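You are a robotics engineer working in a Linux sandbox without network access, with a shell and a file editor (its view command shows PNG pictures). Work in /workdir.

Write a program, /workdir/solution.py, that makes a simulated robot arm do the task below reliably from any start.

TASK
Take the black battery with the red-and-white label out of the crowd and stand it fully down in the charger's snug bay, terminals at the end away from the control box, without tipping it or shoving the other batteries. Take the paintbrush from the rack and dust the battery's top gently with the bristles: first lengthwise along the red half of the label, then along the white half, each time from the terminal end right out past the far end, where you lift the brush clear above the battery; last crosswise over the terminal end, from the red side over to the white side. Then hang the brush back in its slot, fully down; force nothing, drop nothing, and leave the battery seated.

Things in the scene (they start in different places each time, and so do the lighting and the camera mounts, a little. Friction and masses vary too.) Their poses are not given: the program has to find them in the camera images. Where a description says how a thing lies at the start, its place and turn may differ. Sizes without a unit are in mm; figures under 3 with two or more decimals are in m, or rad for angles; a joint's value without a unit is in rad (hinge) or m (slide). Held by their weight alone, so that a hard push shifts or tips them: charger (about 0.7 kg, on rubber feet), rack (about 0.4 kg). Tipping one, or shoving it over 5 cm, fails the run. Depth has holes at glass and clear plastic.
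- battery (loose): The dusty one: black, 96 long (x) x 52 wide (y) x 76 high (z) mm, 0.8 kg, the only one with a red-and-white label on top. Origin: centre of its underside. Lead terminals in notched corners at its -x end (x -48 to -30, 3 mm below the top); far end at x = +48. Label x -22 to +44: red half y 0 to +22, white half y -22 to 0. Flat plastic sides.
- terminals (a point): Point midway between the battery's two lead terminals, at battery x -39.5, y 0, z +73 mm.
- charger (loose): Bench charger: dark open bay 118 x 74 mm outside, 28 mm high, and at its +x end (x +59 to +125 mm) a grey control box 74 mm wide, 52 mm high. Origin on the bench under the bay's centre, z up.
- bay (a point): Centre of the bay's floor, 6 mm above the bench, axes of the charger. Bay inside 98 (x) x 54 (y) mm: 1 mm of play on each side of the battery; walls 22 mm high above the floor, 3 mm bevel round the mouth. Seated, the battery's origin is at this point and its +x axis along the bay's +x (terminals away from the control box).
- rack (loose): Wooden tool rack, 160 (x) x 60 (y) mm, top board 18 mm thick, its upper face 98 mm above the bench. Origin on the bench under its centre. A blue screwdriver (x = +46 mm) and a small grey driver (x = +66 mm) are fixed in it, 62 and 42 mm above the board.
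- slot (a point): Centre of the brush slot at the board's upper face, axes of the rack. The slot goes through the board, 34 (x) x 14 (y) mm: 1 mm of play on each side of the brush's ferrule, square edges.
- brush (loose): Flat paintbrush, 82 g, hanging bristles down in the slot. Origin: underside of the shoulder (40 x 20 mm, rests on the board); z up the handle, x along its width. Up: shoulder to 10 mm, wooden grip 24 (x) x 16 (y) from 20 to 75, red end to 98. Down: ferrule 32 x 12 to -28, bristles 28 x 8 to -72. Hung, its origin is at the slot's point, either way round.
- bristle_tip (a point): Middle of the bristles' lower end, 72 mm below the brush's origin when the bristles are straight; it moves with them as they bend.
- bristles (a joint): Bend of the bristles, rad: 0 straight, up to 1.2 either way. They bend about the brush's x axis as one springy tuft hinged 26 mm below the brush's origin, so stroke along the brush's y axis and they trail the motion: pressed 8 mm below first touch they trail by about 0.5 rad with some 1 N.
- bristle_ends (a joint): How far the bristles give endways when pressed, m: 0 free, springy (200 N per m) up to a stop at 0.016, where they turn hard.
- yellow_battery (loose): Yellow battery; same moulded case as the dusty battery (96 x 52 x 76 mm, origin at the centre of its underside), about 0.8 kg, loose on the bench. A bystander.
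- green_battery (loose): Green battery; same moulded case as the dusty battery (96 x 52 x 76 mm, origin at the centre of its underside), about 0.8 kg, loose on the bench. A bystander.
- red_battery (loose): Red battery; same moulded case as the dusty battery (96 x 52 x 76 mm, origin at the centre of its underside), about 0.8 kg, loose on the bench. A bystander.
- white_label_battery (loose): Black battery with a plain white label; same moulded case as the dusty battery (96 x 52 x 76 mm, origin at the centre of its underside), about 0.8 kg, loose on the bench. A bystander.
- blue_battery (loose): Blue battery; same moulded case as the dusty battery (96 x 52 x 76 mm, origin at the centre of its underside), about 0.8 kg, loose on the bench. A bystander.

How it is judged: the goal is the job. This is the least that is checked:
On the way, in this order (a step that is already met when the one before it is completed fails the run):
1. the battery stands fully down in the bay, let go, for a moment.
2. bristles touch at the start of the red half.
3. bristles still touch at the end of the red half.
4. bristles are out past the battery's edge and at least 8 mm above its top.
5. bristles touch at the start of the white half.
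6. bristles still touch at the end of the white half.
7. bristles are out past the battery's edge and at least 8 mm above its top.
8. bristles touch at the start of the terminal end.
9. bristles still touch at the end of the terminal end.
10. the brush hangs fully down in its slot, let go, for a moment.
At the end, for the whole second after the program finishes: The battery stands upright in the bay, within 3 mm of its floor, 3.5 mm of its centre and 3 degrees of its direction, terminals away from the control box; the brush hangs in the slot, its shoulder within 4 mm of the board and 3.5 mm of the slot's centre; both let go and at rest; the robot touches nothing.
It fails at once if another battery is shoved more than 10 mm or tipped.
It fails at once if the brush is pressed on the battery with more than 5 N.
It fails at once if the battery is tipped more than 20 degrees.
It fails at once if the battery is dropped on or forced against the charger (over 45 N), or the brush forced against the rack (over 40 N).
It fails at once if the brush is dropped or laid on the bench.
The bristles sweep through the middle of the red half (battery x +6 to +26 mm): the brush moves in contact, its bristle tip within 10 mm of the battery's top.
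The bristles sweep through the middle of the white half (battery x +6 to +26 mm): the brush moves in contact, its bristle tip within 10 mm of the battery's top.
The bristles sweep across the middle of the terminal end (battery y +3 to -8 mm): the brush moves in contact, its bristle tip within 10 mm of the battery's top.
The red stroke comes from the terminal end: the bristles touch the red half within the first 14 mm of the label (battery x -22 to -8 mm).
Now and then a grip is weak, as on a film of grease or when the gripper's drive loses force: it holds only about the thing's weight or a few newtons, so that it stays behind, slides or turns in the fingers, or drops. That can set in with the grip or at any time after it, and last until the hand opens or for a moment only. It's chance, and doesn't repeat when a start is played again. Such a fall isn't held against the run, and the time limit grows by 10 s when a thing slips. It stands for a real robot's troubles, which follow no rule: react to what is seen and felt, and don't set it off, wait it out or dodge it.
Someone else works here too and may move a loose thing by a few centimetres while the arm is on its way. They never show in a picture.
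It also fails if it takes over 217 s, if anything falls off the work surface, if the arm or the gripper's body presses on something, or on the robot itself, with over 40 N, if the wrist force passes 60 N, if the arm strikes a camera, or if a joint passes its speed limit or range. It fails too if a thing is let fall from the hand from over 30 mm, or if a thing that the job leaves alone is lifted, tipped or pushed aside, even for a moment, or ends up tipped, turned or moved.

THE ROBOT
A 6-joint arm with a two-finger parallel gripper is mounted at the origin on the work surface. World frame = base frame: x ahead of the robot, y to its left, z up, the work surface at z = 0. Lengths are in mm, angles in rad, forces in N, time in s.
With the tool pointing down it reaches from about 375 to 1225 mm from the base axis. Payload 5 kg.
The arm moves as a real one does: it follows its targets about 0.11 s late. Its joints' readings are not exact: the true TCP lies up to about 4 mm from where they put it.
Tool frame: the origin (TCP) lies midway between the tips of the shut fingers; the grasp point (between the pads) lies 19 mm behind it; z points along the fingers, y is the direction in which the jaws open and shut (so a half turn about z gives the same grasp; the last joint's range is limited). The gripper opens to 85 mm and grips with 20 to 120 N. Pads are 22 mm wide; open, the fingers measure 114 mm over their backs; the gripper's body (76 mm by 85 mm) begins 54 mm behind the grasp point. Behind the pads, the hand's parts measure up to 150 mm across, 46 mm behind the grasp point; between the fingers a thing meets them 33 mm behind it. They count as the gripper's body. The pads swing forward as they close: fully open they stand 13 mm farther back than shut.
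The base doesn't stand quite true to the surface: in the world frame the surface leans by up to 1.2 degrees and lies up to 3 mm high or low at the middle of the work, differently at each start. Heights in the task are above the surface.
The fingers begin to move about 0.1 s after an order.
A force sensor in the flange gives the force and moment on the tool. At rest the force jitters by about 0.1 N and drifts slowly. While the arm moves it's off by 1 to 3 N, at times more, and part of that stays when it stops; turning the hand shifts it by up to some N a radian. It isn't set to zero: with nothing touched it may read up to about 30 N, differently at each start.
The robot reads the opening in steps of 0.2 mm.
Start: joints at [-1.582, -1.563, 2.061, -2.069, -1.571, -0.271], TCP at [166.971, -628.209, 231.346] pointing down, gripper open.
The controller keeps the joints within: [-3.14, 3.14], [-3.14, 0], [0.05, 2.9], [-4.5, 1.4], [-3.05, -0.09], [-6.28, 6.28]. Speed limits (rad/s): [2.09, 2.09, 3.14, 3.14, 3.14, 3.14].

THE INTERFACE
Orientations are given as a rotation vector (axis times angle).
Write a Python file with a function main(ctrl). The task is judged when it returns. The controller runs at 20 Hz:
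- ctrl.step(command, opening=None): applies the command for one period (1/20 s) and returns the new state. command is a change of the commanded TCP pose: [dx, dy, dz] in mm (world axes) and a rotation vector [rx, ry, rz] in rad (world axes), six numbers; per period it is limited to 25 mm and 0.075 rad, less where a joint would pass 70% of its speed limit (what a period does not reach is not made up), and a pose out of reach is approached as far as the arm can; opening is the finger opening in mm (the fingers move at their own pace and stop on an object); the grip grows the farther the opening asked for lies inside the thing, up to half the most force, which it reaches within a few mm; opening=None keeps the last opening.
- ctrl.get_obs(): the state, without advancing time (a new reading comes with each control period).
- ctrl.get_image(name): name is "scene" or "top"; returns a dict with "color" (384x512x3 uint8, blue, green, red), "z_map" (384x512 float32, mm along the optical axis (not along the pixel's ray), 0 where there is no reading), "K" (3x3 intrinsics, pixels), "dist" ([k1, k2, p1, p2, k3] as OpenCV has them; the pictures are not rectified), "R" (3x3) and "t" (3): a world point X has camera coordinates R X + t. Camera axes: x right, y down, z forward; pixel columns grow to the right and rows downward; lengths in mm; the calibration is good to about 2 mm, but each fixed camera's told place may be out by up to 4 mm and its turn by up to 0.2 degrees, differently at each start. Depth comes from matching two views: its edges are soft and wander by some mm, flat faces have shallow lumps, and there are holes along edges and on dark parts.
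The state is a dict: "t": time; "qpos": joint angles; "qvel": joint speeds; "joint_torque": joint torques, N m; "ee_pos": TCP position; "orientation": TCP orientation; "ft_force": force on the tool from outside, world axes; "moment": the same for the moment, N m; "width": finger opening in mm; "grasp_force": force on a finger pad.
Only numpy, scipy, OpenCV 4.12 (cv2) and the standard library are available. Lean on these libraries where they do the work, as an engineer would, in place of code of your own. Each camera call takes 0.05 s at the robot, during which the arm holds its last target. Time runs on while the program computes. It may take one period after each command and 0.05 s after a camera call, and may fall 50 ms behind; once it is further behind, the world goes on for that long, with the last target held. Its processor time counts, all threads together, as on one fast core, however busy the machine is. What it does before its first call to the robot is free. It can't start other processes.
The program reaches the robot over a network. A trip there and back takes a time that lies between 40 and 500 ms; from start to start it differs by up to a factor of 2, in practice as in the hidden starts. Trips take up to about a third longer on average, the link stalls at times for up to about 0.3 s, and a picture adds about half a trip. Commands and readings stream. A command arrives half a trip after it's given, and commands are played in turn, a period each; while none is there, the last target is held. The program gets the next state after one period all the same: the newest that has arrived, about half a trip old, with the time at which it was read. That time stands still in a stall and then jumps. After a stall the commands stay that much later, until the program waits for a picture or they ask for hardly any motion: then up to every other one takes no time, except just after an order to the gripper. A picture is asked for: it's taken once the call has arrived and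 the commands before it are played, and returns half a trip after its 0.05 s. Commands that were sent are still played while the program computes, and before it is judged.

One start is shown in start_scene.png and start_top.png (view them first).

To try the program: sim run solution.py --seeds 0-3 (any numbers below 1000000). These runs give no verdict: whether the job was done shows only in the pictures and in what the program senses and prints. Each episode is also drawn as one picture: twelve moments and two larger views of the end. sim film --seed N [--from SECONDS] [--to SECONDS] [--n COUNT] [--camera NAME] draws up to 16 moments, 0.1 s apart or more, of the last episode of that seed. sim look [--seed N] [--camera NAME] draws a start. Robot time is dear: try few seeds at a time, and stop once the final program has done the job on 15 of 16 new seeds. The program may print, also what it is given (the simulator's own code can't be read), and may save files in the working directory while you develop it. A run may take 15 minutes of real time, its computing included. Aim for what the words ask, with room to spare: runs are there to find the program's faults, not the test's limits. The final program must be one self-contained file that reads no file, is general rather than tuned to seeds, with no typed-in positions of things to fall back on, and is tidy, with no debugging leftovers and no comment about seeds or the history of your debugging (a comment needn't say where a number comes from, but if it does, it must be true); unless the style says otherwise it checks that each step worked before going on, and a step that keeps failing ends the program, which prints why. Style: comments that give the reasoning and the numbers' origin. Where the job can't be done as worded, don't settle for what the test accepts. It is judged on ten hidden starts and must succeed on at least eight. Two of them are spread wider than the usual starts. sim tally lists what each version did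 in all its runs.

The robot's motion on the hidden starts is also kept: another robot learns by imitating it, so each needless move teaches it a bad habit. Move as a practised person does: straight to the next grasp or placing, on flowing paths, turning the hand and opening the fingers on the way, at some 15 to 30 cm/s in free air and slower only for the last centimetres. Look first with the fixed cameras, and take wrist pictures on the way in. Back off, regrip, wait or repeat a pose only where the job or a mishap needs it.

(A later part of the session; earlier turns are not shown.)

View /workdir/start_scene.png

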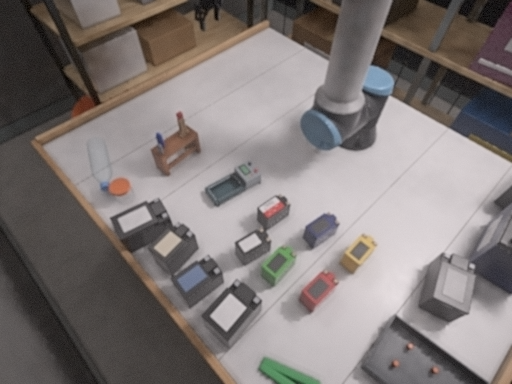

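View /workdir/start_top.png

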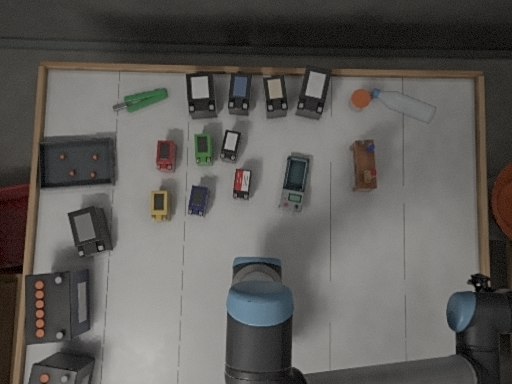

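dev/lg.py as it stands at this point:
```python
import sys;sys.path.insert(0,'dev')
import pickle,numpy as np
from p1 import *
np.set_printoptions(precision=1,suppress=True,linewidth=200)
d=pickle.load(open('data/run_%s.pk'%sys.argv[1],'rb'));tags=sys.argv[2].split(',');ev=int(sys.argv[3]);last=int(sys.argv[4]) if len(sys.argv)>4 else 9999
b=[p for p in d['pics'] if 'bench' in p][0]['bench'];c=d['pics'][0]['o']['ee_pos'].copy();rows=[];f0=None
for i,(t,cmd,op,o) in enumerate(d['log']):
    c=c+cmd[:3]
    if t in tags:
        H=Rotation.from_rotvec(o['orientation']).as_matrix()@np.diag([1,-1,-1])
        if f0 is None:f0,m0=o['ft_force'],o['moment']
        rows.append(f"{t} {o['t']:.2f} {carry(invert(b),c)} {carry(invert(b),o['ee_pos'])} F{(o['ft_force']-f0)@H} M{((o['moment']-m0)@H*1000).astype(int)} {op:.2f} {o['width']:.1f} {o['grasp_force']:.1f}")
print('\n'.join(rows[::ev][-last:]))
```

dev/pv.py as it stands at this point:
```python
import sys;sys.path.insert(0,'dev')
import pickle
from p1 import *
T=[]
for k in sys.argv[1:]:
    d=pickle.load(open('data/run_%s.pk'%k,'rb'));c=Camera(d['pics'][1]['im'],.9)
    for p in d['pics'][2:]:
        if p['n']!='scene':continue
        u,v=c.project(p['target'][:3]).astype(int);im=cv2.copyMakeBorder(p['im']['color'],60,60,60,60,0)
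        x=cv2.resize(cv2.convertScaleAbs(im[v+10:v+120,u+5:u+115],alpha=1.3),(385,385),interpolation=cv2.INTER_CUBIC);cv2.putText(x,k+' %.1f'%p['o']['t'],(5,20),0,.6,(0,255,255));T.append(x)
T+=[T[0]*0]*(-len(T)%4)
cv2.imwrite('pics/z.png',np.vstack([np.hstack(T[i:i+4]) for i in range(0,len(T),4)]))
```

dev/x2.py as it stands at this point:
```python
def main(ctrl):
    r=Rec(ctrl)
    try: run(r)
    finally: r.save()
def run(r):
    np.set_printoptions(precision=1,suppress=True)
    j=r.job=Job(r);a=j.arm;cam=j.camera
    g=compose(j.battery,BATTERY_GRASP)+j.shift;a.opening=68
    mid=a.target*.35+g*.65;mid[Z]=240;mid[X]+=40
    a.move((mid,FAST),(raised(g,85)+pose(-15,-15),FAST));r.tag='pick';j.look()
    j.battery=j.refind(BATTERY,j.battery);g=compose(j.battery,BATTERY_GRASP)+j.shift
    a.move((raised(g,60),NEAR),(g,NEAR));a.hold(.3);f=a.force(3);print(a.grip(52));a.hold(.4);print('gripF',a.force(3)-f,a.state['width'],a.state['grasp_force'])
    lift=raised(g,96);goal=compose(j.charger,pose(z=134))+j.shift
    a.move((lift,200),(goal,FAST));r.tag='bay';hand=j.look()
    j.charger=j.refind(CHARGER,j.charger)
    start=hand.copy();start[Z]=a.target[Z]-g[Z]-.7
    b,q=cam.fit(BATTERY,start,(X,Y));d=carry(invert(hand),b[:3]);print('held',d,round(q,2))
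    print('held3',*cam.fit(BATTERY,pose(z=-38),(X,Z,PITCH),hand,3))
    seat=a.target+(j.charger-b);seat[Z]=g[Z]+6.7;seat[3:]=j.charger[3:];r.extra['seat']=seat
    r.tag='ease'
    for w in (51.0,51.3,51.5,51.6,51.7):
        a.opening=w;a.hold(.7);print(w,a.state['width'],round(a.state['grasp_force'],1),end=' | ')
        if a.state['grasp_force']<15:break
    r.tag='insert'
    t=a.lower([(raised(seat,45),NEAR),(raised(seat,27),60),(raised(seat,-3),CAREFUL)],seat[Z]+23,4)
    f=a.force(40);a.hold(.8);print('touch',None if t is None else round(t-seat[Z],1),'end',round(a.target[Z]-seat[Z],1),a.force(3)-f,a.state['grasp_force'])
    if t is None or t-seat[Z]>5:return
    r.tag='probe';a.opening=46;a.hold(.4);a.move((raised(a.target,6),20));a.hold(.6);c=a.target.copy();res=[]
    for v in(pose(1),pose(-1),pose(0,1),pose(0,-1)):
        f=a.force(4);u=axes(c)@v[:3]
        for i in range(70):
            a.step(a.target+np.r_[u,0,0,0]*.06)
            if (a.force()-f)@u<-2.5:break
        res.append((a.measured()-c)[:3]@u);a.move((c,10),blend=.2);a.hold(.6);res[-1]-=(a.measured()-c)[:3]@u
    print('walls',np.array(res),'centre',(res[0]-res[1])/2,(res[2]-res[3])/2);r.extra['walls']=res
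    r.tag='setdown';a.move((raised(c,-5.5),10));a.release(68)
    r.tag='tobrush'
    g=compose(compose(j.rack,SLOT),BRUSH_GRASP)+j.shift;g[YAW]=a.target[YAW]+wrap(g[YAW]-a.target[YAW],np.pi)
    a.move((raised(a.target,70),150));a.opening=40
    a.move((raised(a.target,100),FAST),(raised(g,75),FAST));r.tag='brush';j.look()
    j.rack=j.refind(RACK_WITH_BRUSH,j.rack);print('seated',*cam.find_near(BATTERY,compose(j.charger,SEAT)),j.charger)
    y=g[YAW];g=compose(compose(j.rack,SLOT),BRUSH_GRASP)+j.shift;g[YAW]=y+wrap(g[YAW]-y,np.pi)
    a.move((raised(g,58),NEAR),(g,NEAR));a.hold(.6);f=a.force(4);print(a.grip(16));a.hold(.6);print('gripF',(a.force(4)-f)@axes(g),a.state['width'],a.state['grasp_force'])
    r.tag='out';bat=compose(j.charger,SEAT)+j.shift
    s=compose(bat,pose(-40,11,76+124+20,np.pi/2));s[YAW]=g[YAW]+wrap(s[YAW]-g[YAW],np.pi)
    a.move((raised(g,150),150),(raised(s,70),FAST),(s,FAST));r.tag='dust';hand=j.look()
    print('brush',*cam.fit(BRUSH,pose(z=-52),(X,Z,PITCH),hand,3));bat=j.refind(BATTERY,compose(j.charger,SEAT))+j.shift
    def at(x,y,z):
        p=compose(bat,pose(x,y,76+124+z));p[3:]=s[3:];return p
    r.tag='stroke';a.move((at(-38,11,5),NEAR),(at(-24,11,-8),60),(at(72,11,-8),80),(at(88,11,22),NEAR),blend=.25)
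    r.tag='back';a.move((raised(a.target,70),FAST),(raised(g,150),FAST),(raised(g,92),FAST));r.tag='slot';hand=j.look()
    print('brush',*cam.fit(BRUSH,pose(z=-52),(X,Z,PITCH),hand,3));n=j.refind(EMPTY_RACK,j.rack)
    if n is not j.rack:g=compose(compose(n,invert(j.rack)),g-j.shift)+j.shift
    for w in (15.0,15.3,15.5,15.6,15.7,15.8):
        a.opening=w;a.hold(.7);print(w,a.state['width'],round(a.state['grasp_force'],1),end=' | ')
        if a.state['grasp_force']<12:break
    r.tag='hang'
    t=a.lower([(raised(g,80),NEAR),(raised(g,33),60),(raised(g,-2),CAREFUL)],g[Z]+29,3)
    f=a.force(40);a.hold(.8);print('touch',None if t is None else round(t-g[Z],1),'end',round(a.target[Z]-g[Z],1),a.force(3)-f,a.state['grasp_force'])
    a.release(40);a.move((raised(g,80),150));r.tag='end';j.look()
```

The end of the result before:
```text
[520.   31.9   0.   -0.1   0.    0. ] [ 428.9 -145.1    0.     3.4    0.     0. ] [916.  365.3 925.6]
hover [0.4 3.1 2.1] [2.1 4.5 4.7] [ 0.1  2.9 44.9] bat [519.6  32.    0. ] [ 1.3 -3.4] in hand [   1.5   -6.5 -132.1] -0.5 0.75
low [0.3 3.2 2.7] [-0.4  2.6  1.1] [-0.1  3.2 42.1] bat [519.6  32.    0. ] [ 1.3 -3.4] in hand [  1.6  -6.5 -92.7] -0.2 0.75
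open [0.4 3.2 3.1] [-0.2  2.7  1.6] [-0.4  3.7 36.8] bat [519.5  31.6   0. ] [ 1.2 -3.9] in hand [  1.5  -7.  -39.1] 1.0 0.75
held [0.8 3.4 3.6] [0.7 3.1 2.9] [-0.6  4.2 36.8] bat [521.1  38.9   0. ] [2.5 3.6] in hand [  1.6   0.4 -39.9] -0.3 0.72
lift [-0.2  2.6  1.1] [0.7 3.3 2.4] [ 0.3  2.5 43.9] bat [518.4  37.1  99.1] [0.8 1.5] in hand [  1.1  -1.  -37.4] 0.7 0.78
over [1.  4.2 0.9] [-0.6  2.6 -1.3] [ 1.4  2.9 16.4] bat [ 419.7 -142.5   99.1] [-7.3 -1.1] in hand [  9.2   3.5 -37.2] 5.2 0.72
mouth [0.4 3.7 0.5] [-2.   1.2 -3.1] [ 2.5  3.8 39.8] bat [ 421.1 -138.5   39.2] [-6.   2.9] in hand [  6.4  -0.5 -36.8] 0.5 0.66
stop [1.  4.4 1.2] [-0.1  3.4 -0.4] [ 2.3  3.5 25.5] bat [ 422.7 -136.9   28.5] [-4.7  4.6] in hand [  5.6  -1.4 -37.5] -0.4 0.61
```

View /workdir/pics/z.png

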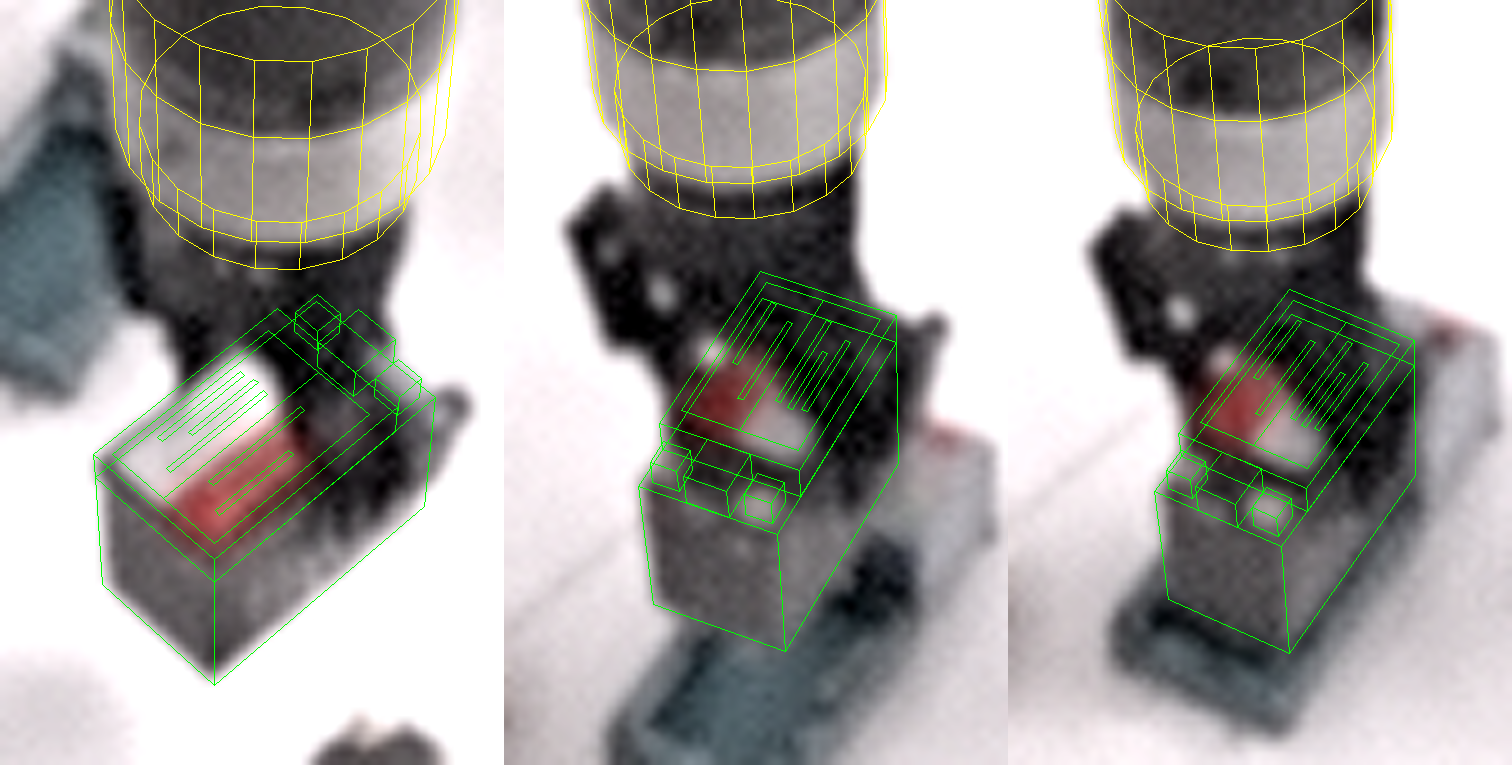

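```bash
cd /workdir; cat > dev/t8.py <<'E'
import pickle,numpy as np
np.set_printoptions(precision=2,suppress=True,linewidth=200)
d=pickle.load(open('data/e1_35.pk','rb'));L=[l for l in d['log'] if l[0]=='close'];f0=np.mean([l[3]['ft_force'] for l in L[:3]],0);m0=np.mean([l[3]['moment'] for l in L[:3]],0)
for l in L[:90:2]:
    o=l[3];print(l[1][4],o['width'],o['ft_force']-f0,o['moment']-m0,round(o['grasp_force'],1))
E
python3 dev/t8.py
```

```text
60.0 69.93 [-0.08  0.03 -0.1 ] [0. 0. 0.] 0.0
60.0 69.93 [ 0.02 -0.15 -0.02] [-0.  0. -0.] 0.0
60.0 69.93 [-0.09  0.13  0.35] [0. 0. 0.] 0.0
60.0 68.59800000000001 [ 0.14 -0.03 -0.03] [-0.01  0.02  0.01] 0.0
60.0 60.162 [ 0.19 -0.18 -0.06] [-0. -0.  0.] 0.0
60.0 59.94 [ 0.24 -0.16 -0.34] [-0.01  0.01 -0.  ] 0.0
60.0 59.94 [ 0.22 -0.2  -0.04] [ 0.    0.   -0.01] 0.0
56.0 59.94 [ 0.08 -0.14 -0.13] [-0.01  0.    0.  ] 0.0
56.0 59.94 [ 0.29 -0.14 -0.18] [-0.01  0.01 -0.  ] 0.0
56.0 59.94 [ 0.22 -0.29 -0.29] [-0.01  0.   -0.  ] 0.0
56.0 56.61 [ 0.46  0.02 -0.4 ] [0.01 0.   0.  ] 0.0
56.0 55.944 [ 0.4  -0.41 -0.3 ] [-0.01  0.01  0.  ] 0.0
56.0 55.944 [ 0.23 -0.49 -0.39] [-0.    0.01  0.  ] 0.0
54.0 55.944 [ 0.32 -0.36 -0.4 ] [0. 0. 0.] 0.0
54.0 55.944 [ 0.33 -0.19 -0.34] [ 0.    0.01 -0.  ] 0.0
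54.0 55.944 [ 0.21 -0.33 -0.23] [-0.    0.01  0.  ] 0.0
54.0 55.944 [ 0.4  -0.2  -0.39] [-0.  0. -0.] 0.0
54.0 53.946 [ 0.22 -0.54  0.46] [-0.17 -0.01  0.01] 0.3
54.0 53.946 [ 0.34 -0.67  0.66] [-0.17 -0.    0.01] 0.3
54.0 53.946 [ 0.21 -0.49  0.5 ] [-0.17 -0.02  0.  ] 0.3
53.0 53.946 [ 0.14 -0.61  0.4 ] [-0.16 -0.01  0.01] 0.3
53.0 53.946 [ 0.27 -0.71  0.43] [-0.16 -0.02  0.01] 0.3
53.0 53.946 [ 0.35 -0.5   0.3 ] [-0.16 -0.01  0.01] 0.3
53.0 53.058 [-0.3  -2.2   1.79] [-0.59  0.06  0.02] 0.9
53.0 53.058 [-0.42 -1.6   1.76] [-0.54  0.13 -0.  ] 0.9
53.0 53.058 [-0.3  -1.73  1.72] [-0.52  0.13 -0.  ] 0.9
52.0 53.058 [-0.36 -1.62  1.82] [-0.53  0.12  0.01] 0.9
52.0 53.058 [-0.22 -1.65  1.71] [-0.53  0.13  0.  ] 0.9
52.0 53.058 [-0.27 -1.73  1.57] [-0.52  0.13 -0.  ] 0.9
52.0 53.058 [-0.32 -1.63  1.56] [-0.52  0.13  0.  ] 0.9
52.0 52.17 [-0.62 -0.54  2.95] [-0.33  0.25 -0.01] 4.4
52.0 52.17 [-0.54 -0.45  2.88] [-0.36  0.23 -0.01] 4.4
52.0 52.17 [-0.7  -0.57  2.96] [-0.35  0.22 -0.01] 4.4
51.0 52.17 [-0.7  -0.46  2.86] [-0.36  0.21 -0.01] 4.4
51.0 52.17 [-0.51 -0.4   2.95] [-0.36  0.22 -0.01] 4.4
51.0 52.17 [-0.53 -0.48  2.73] [-0.35  0.21 -0.01] 4.4
51.0 51.726 [-1.09  0.3   5.56] [-0.36  0.37 -0.03] 35.4
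51.0 51.726 [-1.37  0.2   6.01] [-0.32  0.42 -0.03] 35.6
51.0 51.726 [-0.93  0.23  5.91] [-0.32  0.41 -0.03] 35.6
50.0 51.726 [-1.09  0.06  5.87] [-0.33  0.41 -0.02] 35.6
50.0 51.726 [-1.26  0.16  5.96] [-0.33  0.41 -0.03] 35.6
50.0 51.726 [-1.15  0.06  5.85] [-0.33  0.41 -0.03] 35.6
50.0 51.726 [-1.1  -0.08  5.96] [-0.33  0.41 -0.03] 35.6
50.0 51.504 [-1.49  0.47  7.89] [-0.24  0.54 -0.03] 61.9
50.0 51.504 [-1.49  0.44  7.82] [-0.25  0.54 -0.03] 61.9
```

```bash
cd /workdir; python3 - <<'E'
s=open('dev/x2.py').read()
a=s.index("    r.tag='ease'");b=s.index("    r.tag='probe'")
s=s[:a]+'''    r.tag='high';a.move((raised(seat,130),FAST));j.look();r.tag='low';a.move((raised(seat,40),FAST));j.look()
    r.tag='ease';a.opening=51.85;a.hold(.8);print('light',a.state['grasp_force'])
    seat0=seat.copy()
    for k in range(4):
        r.tag='insert%d'%k;f=a.force(4);m=a.state['moment']
        t=a.lower([(raised(seat,26),60),(raised(seat,-2),CAREFUL)],seat[Z]+23,4)
        a.hold(.7);F=(a.force(3)-f)@axes(seat);M=(a.state['moment']-m)@axes(seat)*1000;L=303
        rx,ry=(-M[1]-L*F[0])/F[2],(M[0]-L*F[1])/F[2]
        print('touch',None if t is None else round(t-seat[Z],1),'end',round(a.target[Z]-seat[Z],1),F,M,'r',round(rx),round(ry),round(a.state['grasp_force'],1))
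        if t is None or t-seat[Z]<5:break
        v=-np.array([rx/48,ry/26]);v*=2/np.linalg.norm(v);y=seat[3:].copy();seat=compose(seat,pose(*v,a.target[Z]+1-t));seat[3:]=y
        a.move((raised(seat,30),30));r.tag='retry';hand=j.look();x=cam.fit(BATTERY,pose(z=-38),(X,Z,PITCH),hand,3)[0];print('held',x[:3],np.degrees(x[4]))
    else:return
    print('seat moved',(seat-seat0)[:3]@axes(seat));r.extra['seat2']=seat
'''+s[b:]
s=s.replace("""    for w in (15.0,15.3,15.5,15.6,15.7,15.8):""","""    for w in (15.5,15.7,15.85,15.9):""")
s=s.replace("a.move((raised(c,-5.5),10));a.release(68)","a.move((raised(c,-4.2),10));j.look();a.release(68)")
s=s.replace("a.move((raised(a.target,6),20))","a.move((raised(a.target,4.5),20))")
open('dev/x2.py','w').write(s)
E
cat dev/p1.py dev/p2.py dev/rec.py dev/x2.py > dev/e2.py; sim run dev/e2.py --seeds 1-4
```

```text
seed 1: ran (66.53 s, 1.02 s of it while the program computed)
  peaks (forces smoothed over 0.04 s; joint_speed as a share of its limit): {'wrist_N': 19.5, 'joint_speed': 0.45}
  printed:
    ring [-0.5 -3.3 -2.5] 0.65
    refind [-0.5  0. ] -0.2 0.72 0.94
    True
    gripF [ 2.2 -0.3  1.4] 51.726 30.954134613275528
    ring [-1.3 -4.4 -1.4] 0.76
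    refind [ 0.4 -0.7] 0.1 0.69 0.85
    held [ -4.6   4.3 -37.6] 0.5
    held3 [  7.3   0.  -22.5   0.   -0.3   0. ] 0.5066623
    ring [-0.1 -2.7  0.8] 0.76
    ring [-0.8 -4.4 -1. ] 0.78
    light 0.0
    touch None end -2.0 [0.5 0.6 0.1] [-1.7 -7.7  5.3] r -1199 -1771 0.0
    seat moved [0. 0. 0.]
    walls [3.8 3.8 3.8 3.7] centre 0.0034479140980392398 0.026570934882650832
    ring [-0.6 -4.2 -0.9] 0.78
    ring [-0.8 -3.   0.7] 0.68
    refind [0.3 0.2] 0.1 0.69 0.84
    seated [ 486.9 -210.5    6.    -3.     0.     0. ] 0.6070945 -0.17307692307692307 [ 428.9 -145.1    0.     3.4    0.     0. ]
    True
    gripF [-0.4  0.7  1.3] 14.874 58.934850096702576
    ring [ 0.1 -2.1  0.8] 0.72
    brush [  3.5   0.  -50.1   0.    0.1   0. ] 0.6917287
    refind [ 21.5 -32.7] 39.0 0.46 0.31
    ring [-1.  -3.4  0.4] 0.63
    brush [  1.5   0.  -53.7   0.    0.    0. ] 0.6505604
    refind [ 0.2 -0.4] 0.6 0.7 0.9
    15.5 15.54 22.7 | 15.7 15.762000000000002 13.7 | 15.85 15.984000000000002 7.1 | touch -0.2 end -2.0 [-3.2  3.7 19.1] 9.30334948003292
    ring [-0.8 -3.   0.7] 0.69
    saved 6566
seed 2: stopped at 29.47 s: the force at the wrist passed 60 N (29.47 s, 0.57 s of it while the program computed)
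  peaks (forces smoothed over 0.04 s; joint_speed as a share of its limit): {'wrist_N': 60.23, 'joint_speed': 0.46}; upsets: ['battery was moved 19 mm at 4.1 s']
  printed:
    ring [ 2.8 -5.8 -2.8] 0.7
    refind [16.9 -9. ] -0.4 0.77 0.98
    True
    gripF [0.5 0.9 4.7] 51.504 64.84415978193283
    ring [ 2.5 -6.3 -1.9] 0.77
    refind [0.5 0.5] 0.3 0.75 0.74
    held [  3.    0.6 -37.8] 0.7
    held3 [  4.4   0.  -36.7   0.   -0.    0. ] 0.71944666
    ring [ 2.5 -6.5 -1.8] 0.76
    ring [ 3.3 -5.8 -1.1] 0.77
    light 12.15958334505558
    touch 0.4 end -1.9 [12.8 -9.5 37.3] [-2674.8 -3390.5   136.1] r -13 6 15.0
    seat moved [0. 0. 0.]
    walls [0.6 1.3 0.6 1.3] centre -0.3679578180777951 -0.33051836112320165
    saved 38350
seed 3: ran (65.72 s, 1.07 s of it while the program computed)
  peaks (forces smoothed over 0.04 s; joint_speed as a share of its limit): {'wrist_N': 30.12, 'joint_speed': 0.59}; upsets: ['battery was moved 25 mm at 4.0 s']
  printed:
    ring [-0.9 -3.2 -4.3] 0.72
    refind [-12.4  21.4] -0.2 0.74 0.92
    True
    gripF [0. 1. 5.] 51.504 66.00482672452927
    ring [-0.7 -4.2 -0.9] 0.72
    refind [0.2 0.3] 0.2 0.77 0.76
    held [  7.4   1.9 -35.3] 0.67
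    held3 [  6.6   0.  -33.3   0.   -0.    0. ] 0.6793618
    ring [-0.8 -4.2 -0.7] 0.72
    ring [-0.5 -4.2 -1.2] 0.71
    light 11.479603350162506
    touch 19.8 end 16.3 [13.1 -0.6 18.7] [ -254.7 -3056.8    13.2] r -49 -4 12.3
    ring [-0.8 -4.2 -1.1] 0.72
    held [  4.1   0.  -30.5] 3.3453670807089044
    touch 3.9 end 1.2 [-9.3 -8.2 20.7] [-2702.3  2296.2  -271.2] r 25 -10 14.0
    seat moved [ 2.   0.3 -2.4]
    walls [3.3 3.3 1.9 2.1] centre 0.004521465230121313 -0.10395745339865292
    ring [-0.9 -4.1 -1.9] 0.73
    ring [-1.2 -2.1 -0.1] 0.64
    refind [-0.  -0.3] 0.2 0.74 0.82
    seated [ 499.4 -125.4    6.    -3.1    0.     0. ] 0.724473 1.0 [ 498.9 -125.8    0.     3.2    0.     0. ]
    True
    gripF [-0.2  0.1 -0.7] 15.54 29.754571616649628
    ring [-0.4 -3.3 -0.8] 0.65
    brush [  3.3   0.  -50.1   0.    0.1   0. ] 0.6627661
    refind [0.6 0.4] 0.6 0.7 0.96
    ring [-1.1 -2.2 -0.1] 0.61
    brush [ -0.5   0.  -49.4   0.    0.    0. ] 0.7442317
    refind [-0.2 -1.1] 0.6 0.74 0.88
    15.5 15.54 23.0 | 15.7 15.762000000000002 13.8 | 15.85 15.984000000000002 6.8 | touch -0.0 end -2.0 [-5.8  7.8 28.7] 13.212557137012482
    ring [-0.9 -2.2  0. ] 0.65
    saved 15508
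seed 4: ran (53.23 s, 1.06 s of it while the program computed)
  peaks (forces smoothed over 0.04 s; joint_speed as a share of its limit): {'wrist_N': 38.4, 'joint_speed': 0.52}
  printed:
    ring [ 1.  -3.4 -4.7] 0.74
    refind [-0.1  0. ] -0.0 0.8 1.0
    True
    gripF [0.6 1.1 3.2] 51.504 65.65969616174698
    ring [ 1.2 -5.6  0.9] 0.58
    refind [0.3 0.2] 0.3 0.68 0.77
    held [  5.2   1.2 -33.1] 0.7
    held3 [  7.2   0.  -32.5   0.   -0.    0. ] 0.7232261
    ring [ 1.1 -6.2  0.6] 0.56
    ring [ 1.2 -6.5 -0.2] 0.66
    light 12.701006792485714
    touch 0.4 end -1.9 [16.  -4.3 36.7] [-1312.2 -4439.7  -147.3] r -11 0 15.2
    seat moved [0. 0. 0.]
    walls [1.9 0.  2.  0.1] centre 0.9235696421458559 0.9250910890381959
    ring [ 0.7 -7.1 -2.3] 0.7
    ring [-1.2 -5.8  0.3] 0.55
    refind [-0.3 -0.3] 0.8 0.67 0.82
    seated [647.4 -86.9   6.    2.9   0.    0. ] 0.724038 1.0 [649.2 -87.6   0.    2.9   0.    0. ]
    True
    gripF [ 0.2 -0.3  0.4] 14.874 59.512456683442
    ring [ 0.7 -6.3  0. ] 0.74
    brush [ -0.    0.  -53.1   0.    0.1   0. ] 0.75531137
    refind [-1.7  0.7] 0.4 0.73 1.0
    ring [-1.5 -6.8 -0.4] 0.54
    brush [ -2.3   0.  -53.8   0.   -0.1   0. ] 0.71433777
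    refind [-0.5 -0. ] 0.8 0.71 0.74
    15.5 15.54 23.7 | 15.7 15.762000000000002 16.3 | 15.85 15.984000000000002 7.0 | touch 27.7 end 24.9 [0.3 0.1 0.3] 6.565584093332291
    ring [-0.9 -5.8  0.5] 0.54
    saved 18581
seed 1 drawn, picture: /workdir/pics/film_20_1.png
seed 2 drawn, picture: /workdir/pics/film_20_2.png
seed 3 drawn, picture: /workdir/pics/film_20_3.png
seed 4 drawn, picture: /workdir/pics/film_20_4.png
4 run
```

```bash
cd /workdir; python3 dev/lg.py 6566 pick 3 | tail -42; echo; python3 dev/lg.py 15508 brush 2 | tail -22; echo; python3 dev/lg.py 18581 hang 1 | tail -42;  python3 dev/pv.py 6566 15508
```

View /workdir/pics/z.png

```text
pick 4.23 [503.2  20.5 123. ] [495.4  -4.7 136.5] F[0. 0. 0.] M[0 0 0] 68.00 67.9 0.0
pick 4.38 [503.2  20.5 123. ] [501.2  14.6 126. ] F[-0.3  0.6  1.4] M[10  9 -1] 68.00 67.9 0.0
pick 5.05 [504.1  20.9 121.5] [503.2  20.5 123. ] F[-1.  -0.4  1.2] M[-154   33  -10] 68.00 67.9 0.0
pick 5.19 [509.   23.4 113.3] [503.3  20.5 123. ] F[-1.1 -0.5  1.5] M[-160   42    2] 68.00 67.9 0.0
pick 5.33 [515.9  26.8  99.7] [504.1  20.9 121.8] F[-1.5 -0.2  1.6] M[-169   50    0] 68.00 67.9 0.0
pick 5.50 [519.2  28.5  84.4] [507.4  22.5 116.2] F[-1.4 -0.8  1.9] M[-188   74   -6] 68.00 67.9 0.0
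pick 5.63 [519.5  28.6  67.9] [513.   25.2 106.3] F[-0.6  0.4  1.8] M[-148   18  -10] 68.00 67.9 0.0
pick 5.79 [519.5  28.6  51.6] [518.1  27.8  90.8] F[-0.7  0.3  1.1] M[-130    3   -8] 68.00 67.9 0.0
pick 5.94 [519.5  28.6  39.3] [519.4  28.5  74.7] F[-1.1 -0.2  1.2] M[-155   14    0] 68.00 67.9 0.0
pick 6.09 [519.5  28.6  35.6] [519.5  28.6  58.3] F[-0.7  0.5  1.2] M[-156   37    5] 68.00 67.9 0.0
pick 6.23 [519.5  28.6  35.5] [519.4  28.6  44.5] F[-1.2  0.8  1. ] M[-154   32    3] 68.00 67.9 0.0
pick 6.40 [519.5  28.6  35.5] [519.3  28.6  36.6] F[-1.3  0.2  1.4] M[-154   36    2] 68.00 67.9 0.0
pick 6.55 [519.5  28.6  35.5] [519.4  28.6  35.6] F[-0.5  0.2  1.3] M[-154   35    9] 46.00 67.9 0.0
pick 6.68 [519.5  28.6  35.5] [519.5  28.6  35.5] F[-0.5  0.1  1.2] M[-150   34   10] 46.00 67.9 0.0
pick 6.85 [519.5  28.6  35.5] [519.5  28.6  35.5] F[-0.4  0.2  1.4] M[-160   23    7] 46.00 62.2 0.0
pick 6.96 [519.5  28.6  35.5] [519.8  28.5  35.8] F[-1.4  1.   3.7] M[-117  318   19] 46.00 51.3 66.1
pick 7.15 [519.5  28.6  35.5] [519.8  28.5  35.8] F[0.  0.5 4.9] M[-330  -81   -3] 46.00 51.3 65.9
pick 7.30 [519.5  28.6  35.5] [519.7  28.5  35.7] F[ 0.9 -0.2  2.5] M[-456 -322   26] 46.00 51.7 31.1
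pick 7.43 [519.5  28.6  36.6] [519.7  28.5  35.7] F[ 1.  -0.1  3. ] M[-455 -313   26] 46.00 51.7 30.9
pick 7.58 [519.5  28.6  48.8] [519.7  28.5  35.7] F[ 0.8 -0.3  2.8] M[-457 -305   26] 46.00 51.7 30.9
pick 7.72 [519.5  28.6  75.5] [519.5  28.6  35.9] F[ 0.5 -0.5 -1.2] M[-468 -182   30] 46.00 51.7 30.6
pick 7.90 [519.3  28.4 105. ] [519.   28.7  45.2] F[-1.2 -0.5 -2.4] M[-439   48    9] 46.00 51.7 23.2
pick 8.03 [517.4  24.5 125.9] [519.2  28.7  65.4] F[-2.   2.2 -2. ] M[201  50   2] 46.00 51.3 27.4
pick 8.19 [512.   14.2 131.4] [519.5  28.4  94.8] F[-0.9  1.4 -0. ] M[-132   41    9] 46.00 46.0 0.0
pick 8.35 [505.5   1.5 131.5] [518.4  25.8 120.2] F[-1.8  0.2  1.7] M[-77  16   3] 46.00 46.0 0.0
pick 8.48 [499.  -11.2 131.5] [514.6  18.5 129.8] F[0.1 0.6 1. ] M[-103   -4   17] 46.00 46.0 0.0
pick 8.64 [492.4 -23.9 131.5] [507.9   6.  131.5] F[-0.6 -1.5  0.8] M[-128  -12   23] 46.00 46.0 0.0
pick 8.79 [485.9 -36.6 131.5] [501.3  -6.7 131.6] F[ 1.  -1.7  0.7] M[-114  -61   50] 46.00 46.0 0.0
pick 8.95 [479.4 -49.3 131.5] [494.4 -20.1 131.6] F[ 0.6 -2.7  0.4] M[-82 -77  71] 46.00 46.0 0.0
pick 9.06 [472.8 -62.  131.5] [489.7 -29.3 131.6] F[ 2.9 -1.9  0.5] M[ -59 -100  102] 46.00 46.0 0.0
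pick 9.21 [466.3 -74.7 131.5] [483.2 -42.  131.6] F[ 2.7 -2.7  2.1] M[ -31 -117  126] 46.00 46.0 0.0
pick 9.39 [459.8 -87.4 131.5] [475.2 -57.5 131.6] F[ 3.8 -3.5  0.1] M[  13 -122  154] 46.00 46.0 0.0
pick 9.55 [ 453.2 -100.1  131.5] [468.3 -70.9 131.5] F[ 3.8 -2.2  1.6] M[  65 -121  196] 46.00 46.0 0.0
pick 9.68 [ 446.7 -112.8  131.5] [462.5 -82.2 131.5] F[ 5.8 -1.6  1.5] M[  96 -113  213] 46.00 46.0 0.0
pick 9.83 [ 440.2 -125.5  131.5] [456.  -94.9 131.5] F[ 6.4 -1.5  1.5] M[128 -98 236] 46.00 46.0 0.0
pick 9.99 [ 433.8 -137.9  131.5] [ 449.1 -108.3  131.5] F[ 6.6 -1.5  0.1] M[166 -69 249] 46.00 46.0 0.0
pick 10.13 [ 429.4 -146.3  131.5] [ 442.9 -120.2  131.5] F[6.6 0.3 1.5] M[186 -47 279] 46.00 46.0 0.0
pick 10.29 [ 428.4 -148.3  131.5] [ 436.3 -133.2  131.6] F[6.6 1.7 1.4] M[207 -18 272] 46.00 46.0 0.0

brush 44.73 [ 381.2 -321.2  173.7] [ 381.3 -321.7  204. ] F[-0.8 -1.1  0.7] M[-205   63    0] 40.00 40.0 0.0
brush 44.83 [ 381.2 -321.2  163.1] [ 381.3 -321.4  194.2] F[-1.1 -1.   0.5] M[-200   61    6] 40.00 40.0 0.0
brush 44.91 [ 381.2 -321.2  155. ] [ 381.3 -321.3  185.1] F[-0.4 -1.7  1.2] M[-188   62    5] 40.00 40.0 0.0
brush 45.03 [ 381.2 -321.2  150.9] [ 381.2 -321.3  171.4] F[-0.7 -2.4  0.5] M[-190   62    1] 40.00 40.0 0.0
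brush 45.13 [ 381.2 -321.2  149.9] [ 381.2 -321.3  161.5] F[-1.3 -1.5 -1. ] M[-195   69    7] 40.00 40.0 0.0
brush 45.23 [ 381.2 -321.2  149.9] [ 381.1 -321.1  154.3] F[-1.3 -1.2 -0.2] M[-192   74    4] 40.00 40.0 0.0
brush 45.33 [ 381.2 -321.2  149.9] [ 381.1 -321.1  151. ] F[-0.5 -1.8  0. ] M[-194   64    7] 40.00 40.0 0.0
brush 45.42 [ 381.2 -321.2  149.9] [ 381.2 -321.2  150. ] F[-0.4 -2.1  0.6] M[-192   74    4] 40.00 40.0 0.0
brush 45.53 [ 381.2 -321.2  149.9] [ 381.2 -321.2  149.9] F[-0.3 -2.   0.5] M[-197   69    8] 40.00 40.0 0.0
brush 45.63 [ 381.2 -321.2  149.9] [ 381.2 -321.2  149.9] F[-0.4 -2.   0.4] M[-188   65    7] 40.00 40.0 0.0
brush 45.73 [ 381.2 -321.2  149.9] [ 381.2 -321.2  149.9] F[-0.4 -1.8  0.3] M[-195   72    1] 40.00 40.0 0.0
brush 45.83 [ 381.2 -321.2  149.9] [ 381.2 -321.2  149.9] F[-0.4 -2.   0.4] M[-207   70   -3] 10.00 40.0 0.0
brush 45.92 [ 381.2 -321.2  149.9] [ 381.2 -321.2  149.9] F[-0.3 -2.   0.3] M[-203   73    0] 10.00 40.0 0.0
brush 46.02 [ 381.2 -321.2  149.9] [ 381.2 -321.2  149.9] F[-0.4 -2.   0.4] M[-191   68    3] 10.00 40.0 0.0
brush 46.11 [ 381.2 -321.2  149.9] [ 381.2 -321.2  149.9] F[-0.5 -2.   0.2] M[-196   69    1] 10.00 35.3 0.0
brush 46.23 [ 381.2 -321.2  149.9] [ 381.2 -321.2  149.9] F[-0.7 -2.6  0.9] M[-355   86    1] 10.00 16.7 0.2
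brush 46.33 [ 381.2 -321.2  149.9] [ 381.2 -321.3  149.9] F[ 0.  -3.1  2. ] M[-473  -43  -11] 10.00 14.9 59.0
brush 46.42 [ 381.2 -321.2  149.9] [ 381.2 -321.2  149.9] F[-0.3 -1.5  0. ] M[-122   46    4] 10.00 14.9 58.8
brush 46.53 [ 381.2 -321.2  149.9] [ 381.2 -321.2  149.9] F[-0.6 -1.9 -0.4] M[-190   58    0] 10.00 15.3 33.3
brush 46.63 [ 381.2 -321.2  149.9] [ 381.2 -321.2  149.9] F[-0.5 -1.6 -0.3] M[-187   78    2] 10.00 15.5 29.8
brush 46.73 [ 381.2 -321.2  149.9] [ 381.2 -321.2  149.8] F[-0.7 -1.7 -0.2] M[-196   72    2] 10.00 15.5 29.8
brush 46.83 [ 381.2 -321.2  149.9] [ 381.2 -321.2  149.9] F[-0.4 -1.8 -0.3] M[-194   74   -1] 10.00 15.5 29.8

hang 49.25 [ 458.7 -339.5  176.7] [ 458.7 -339.5  179.5] F[ 0.4 -0.5  0.7] M[-27   0  -3] 15.85 16.0 7.0
hang 49.31 [ 458.7 -339.5  176.2] [ 458.7 -339.5  178.9] F[ 0.  -0.2  0.5] M[-29  11   6] 15.85 16.0 7.0
hang 49.35 [ 458.7 -339.5  175.7] [ 458.7 -339.5  178.5] F[-0.3 -0.2  0.9] M[-21  24   4] 15.85 16.0 7.0
hang 49.41 [ 458.7 -339.5  175.2] [ 458.7 -339.6  178. ] F[ 0.1 -1.   7.6] M[-359 -172    6] 15.85 16.0 7.9
hang 49.46 [ 458.7 -339.5  175.2] [ 458.9 -339.7  177.8] F[ 1.2 -2.2 12.7] M[-767 -450    0] 15.85 16.0 9.1
hang 49.51 [ 458.7 -339.5  175.2] [ 459.  -339.9  177.5] F[-2.  -0.9  1.1] M[-283  410    0] 15.85 16.0 7.2
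hang 49.57 [ 458.7 -339.5  175.2] [ 458.8 -339.6  176.5] F[-0.8 -0.   0.2] M[-33 -20  -5] 15.85 16.0 6.6
hang 49.60 [ 458.7 -339.5  175.2] [ 458.7 -339.5  176.1] F[-0.7 -0.5  0.4] M[-33   3   0] 15.85 16.0 6.6
hang 49.66 [ 458.7 -339.5  175.2] [ 458.7 -339.5  175.5] F[-0.4 -0.2  0.2] M[-24  20   0] 15.85 16.0 6.6
hang 49.70 [ 458.7 -339.5  175.2] [ 458.7 -339.5  175.3] F[-0.5 -0.2  0.6] M[-26  18   4] 15.85 16.0 6.6
hang 49.77 [ 458.7 -339.5  175.2] [ 458.7 -339.5  175.1] F[-0.3 -0.3  0.8] M[-22  23   5] 15.85 16.0 6.6
hang 49.81 [ 458.7 -339.5  175.2] [ 458.7 -339.5  175.1] F[-0.3 -0.3  0.8] M[-21  17  -4] 15.85 16.0 6.6
hang 49.84 [ 458.7 -339.5  175.2] [ 458.7 -339.5  175.1] F[-0.2 -0.2  0.8] M[-23  19   3] 15.85 16.0 6.6
hang 49.91 [ 458.7 -339.5  175.2] [ 458.7 -339.5  175.1] F[-0.2 -0.2  0.8] M[-32  13   3] 15.85 16.0 6.6
hang 49.96 [ 458.7 -339.5  175.2] [ 458.7 -339.5  175.1] F[-0.2 -0.1  0.8] M[-29  13  -6] 15.85 16.0 6.6
hang 50.01 [ 458.7 -339.5  175.2] [ 458.7 -339.5  175.1] F[-0.2 -0.2  0.9] M[-25  11   3] 15.85 16.0 6.6
hang 50.06 [ 458.7 -339.5  175.2] [ 458.7 -339.5  175.1] F[-0.1 -0.2  0.9] M[-31  19   2] 15.85 16.0 6.6
hang 50.11 [ 458.7 -339.5  175.2] [ 458.7 -339.5  175.1] F[-0.3 -0.4  0.9] M[-22  17  -6] 15.85 16.0 6.6
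hang 50.16 [ 458.7 -339.5  175.2] [ 458.7 -339.5  175.1] F[-0.4 -0.4  0.8] M[-22  18   4] 15.85 16.0 6.6
hang 50.21 [ 458.7 -339.5  175.2] [ 458.7 -339.5  175.1] F[-0.3 -0.2  1. ] M[-32  19   4] 15.85 16.0 6.6
hang 50.26 [ 458.7 -339.5  175.2] [ 458.7 -339.5  175.1] F[-0.1 -0.3  0.5] M[-17  21   0] 40.00 16.0 6.6
hang 50.30 [ 458.7 -339.5  175.2] [ 458.7 -339.5  175.1] F[-0.4 -0.2  0.9] M[-22  13   0] 40.00 16.0 6.6
hang 50.34 [ 458.7 -339.5  175.2] [ 458.7 -339.5  175.1] F[-0.1 -0.2  0.7] M[-16  16  -3] 40.00 16.0 6.6
hang 50.42 [ 458.7 -339.5  175.2] [ 458.7 -339.5  175.1] F[-0.3 -0.1  0.9] M[-23  20  -2] 40.00 16.0 6.6
hang 50.47 [ 458.7 -339.5  175.2] [ 458.7 -339.5  175.1] F[-0.  -0.3  0.7] M[-28  18  -4] 40.00 16.0 6.6
hang 50.51 [ 458.7 -339.5  175.2] [ 458.7 -339.5  175.1] F[-0.3 -0.3  1.7] M[-22  14   2] 40.00 18.4 0.0
hang 50.55 [ 458.7 -339.5  175.3] [ 458.7 -339.5  175.2] F[-0.2 -0.1  1.5] M[-27   9   2] 40.00 24.2 0.0
hang 50.60 [ 458.7 -339.5  176. ] [ 458.7 -339.5  175.2] F[-0.1 -0.3  1.7] M[-29  15   1] 40.00 31.7 0.0
hang 50.66 [ 458.7 -339.5  177.6] [ 458.7 -339.5  175.2] F[-0.3 -0.1  1.6] M[-24  19  -1] 40.00 39.3 0.0
hang 50.71 [ 458.7 -339.5  180.6] [ 458.7 -339.5  175.2] F[-0.1 -0.3  1.5] M[-26  26   5] 40.00 40.0 0.0
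hang 50.73 [ 458.7 -339.5  185.1] [ 458.7 -339.5  175.2] F[-0.2 -0.3  1.4] M[-29  18   1] 40.00 40.0 0.0
hang 50.81 [ 458.7 -339.5  191. ] [ 458.7 -339.5  175.4] F[-0.6  0.1  1.3] M[-17  23  -4] 40.00 40.0 0.0
hang 50.87 [ 458.7 -339.5  197.8] [ 458.7 -339.5  176. ] F[-0.6 -0.3  0.6] M[-21  25  -4] 40.00 40.0 0.0
hang 50.91 [ 458.7 -339.5  205.1] [ 458.6 -339.4  177.1] F[-0.5 -0.4 -0.3] M[-19   5   4] 40.00 40.0 0.0
hang 50.96 [ 458.7 -339.5  212.1] [ 458.6 -339.4  179.5] F[-0.6 -0.3 -1.1] M[-24  21  -4] 40.00 40.0 0.0
hang 51.02 [ 458.7 -339.5  218.3] [ 458.6 -339.4  183.9] F[-0.7 -0.6  0.2] M[-21   6  -8] 40.00 40.0 0.0
hang 51.06 [ 458.7 -339.5  223.3] [ 458.6 -339.4  188.2] F[-1.3 -0.2  0.2] M[-18  18   0] 40.00 40.0 0.0
hang 51.10 [ 458.7 -339.5  226.8] [ 458.6 -339.4  193.2] F[-0.3 -0.1  0.3] M[-24  15   5] 40.00 40.0 0.0
hang 51.13 [ 458.7 -339.5  228.9] [ 458.7 -339.5  197.6] F[ 0.2 -0.5 -0.6] M[-9 -2  7] 40.00 40.0 0.0
hang 51.19 [ 458.7 -339.5  229.9] [ 458.7 -339.5  205.7] F[-0.3 -1.3  0.3] M[-35  -6   7] 40.00 40.0 0.0
hang 51.26 [ 458.7 -339.5  230.2] [ 458.8 -339.6  214.4] F[ 0.1 -1.1  1. ] M[-15 -10   6] 40.00 40.0 0.0
hang 51.31 [ 458.7 -339.5  230.3] [ 458.8 -339.7  219.9] F[ 0.1 -0.9  1. ] M[-10  -9   2] 40.00 40.0 0.0
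```

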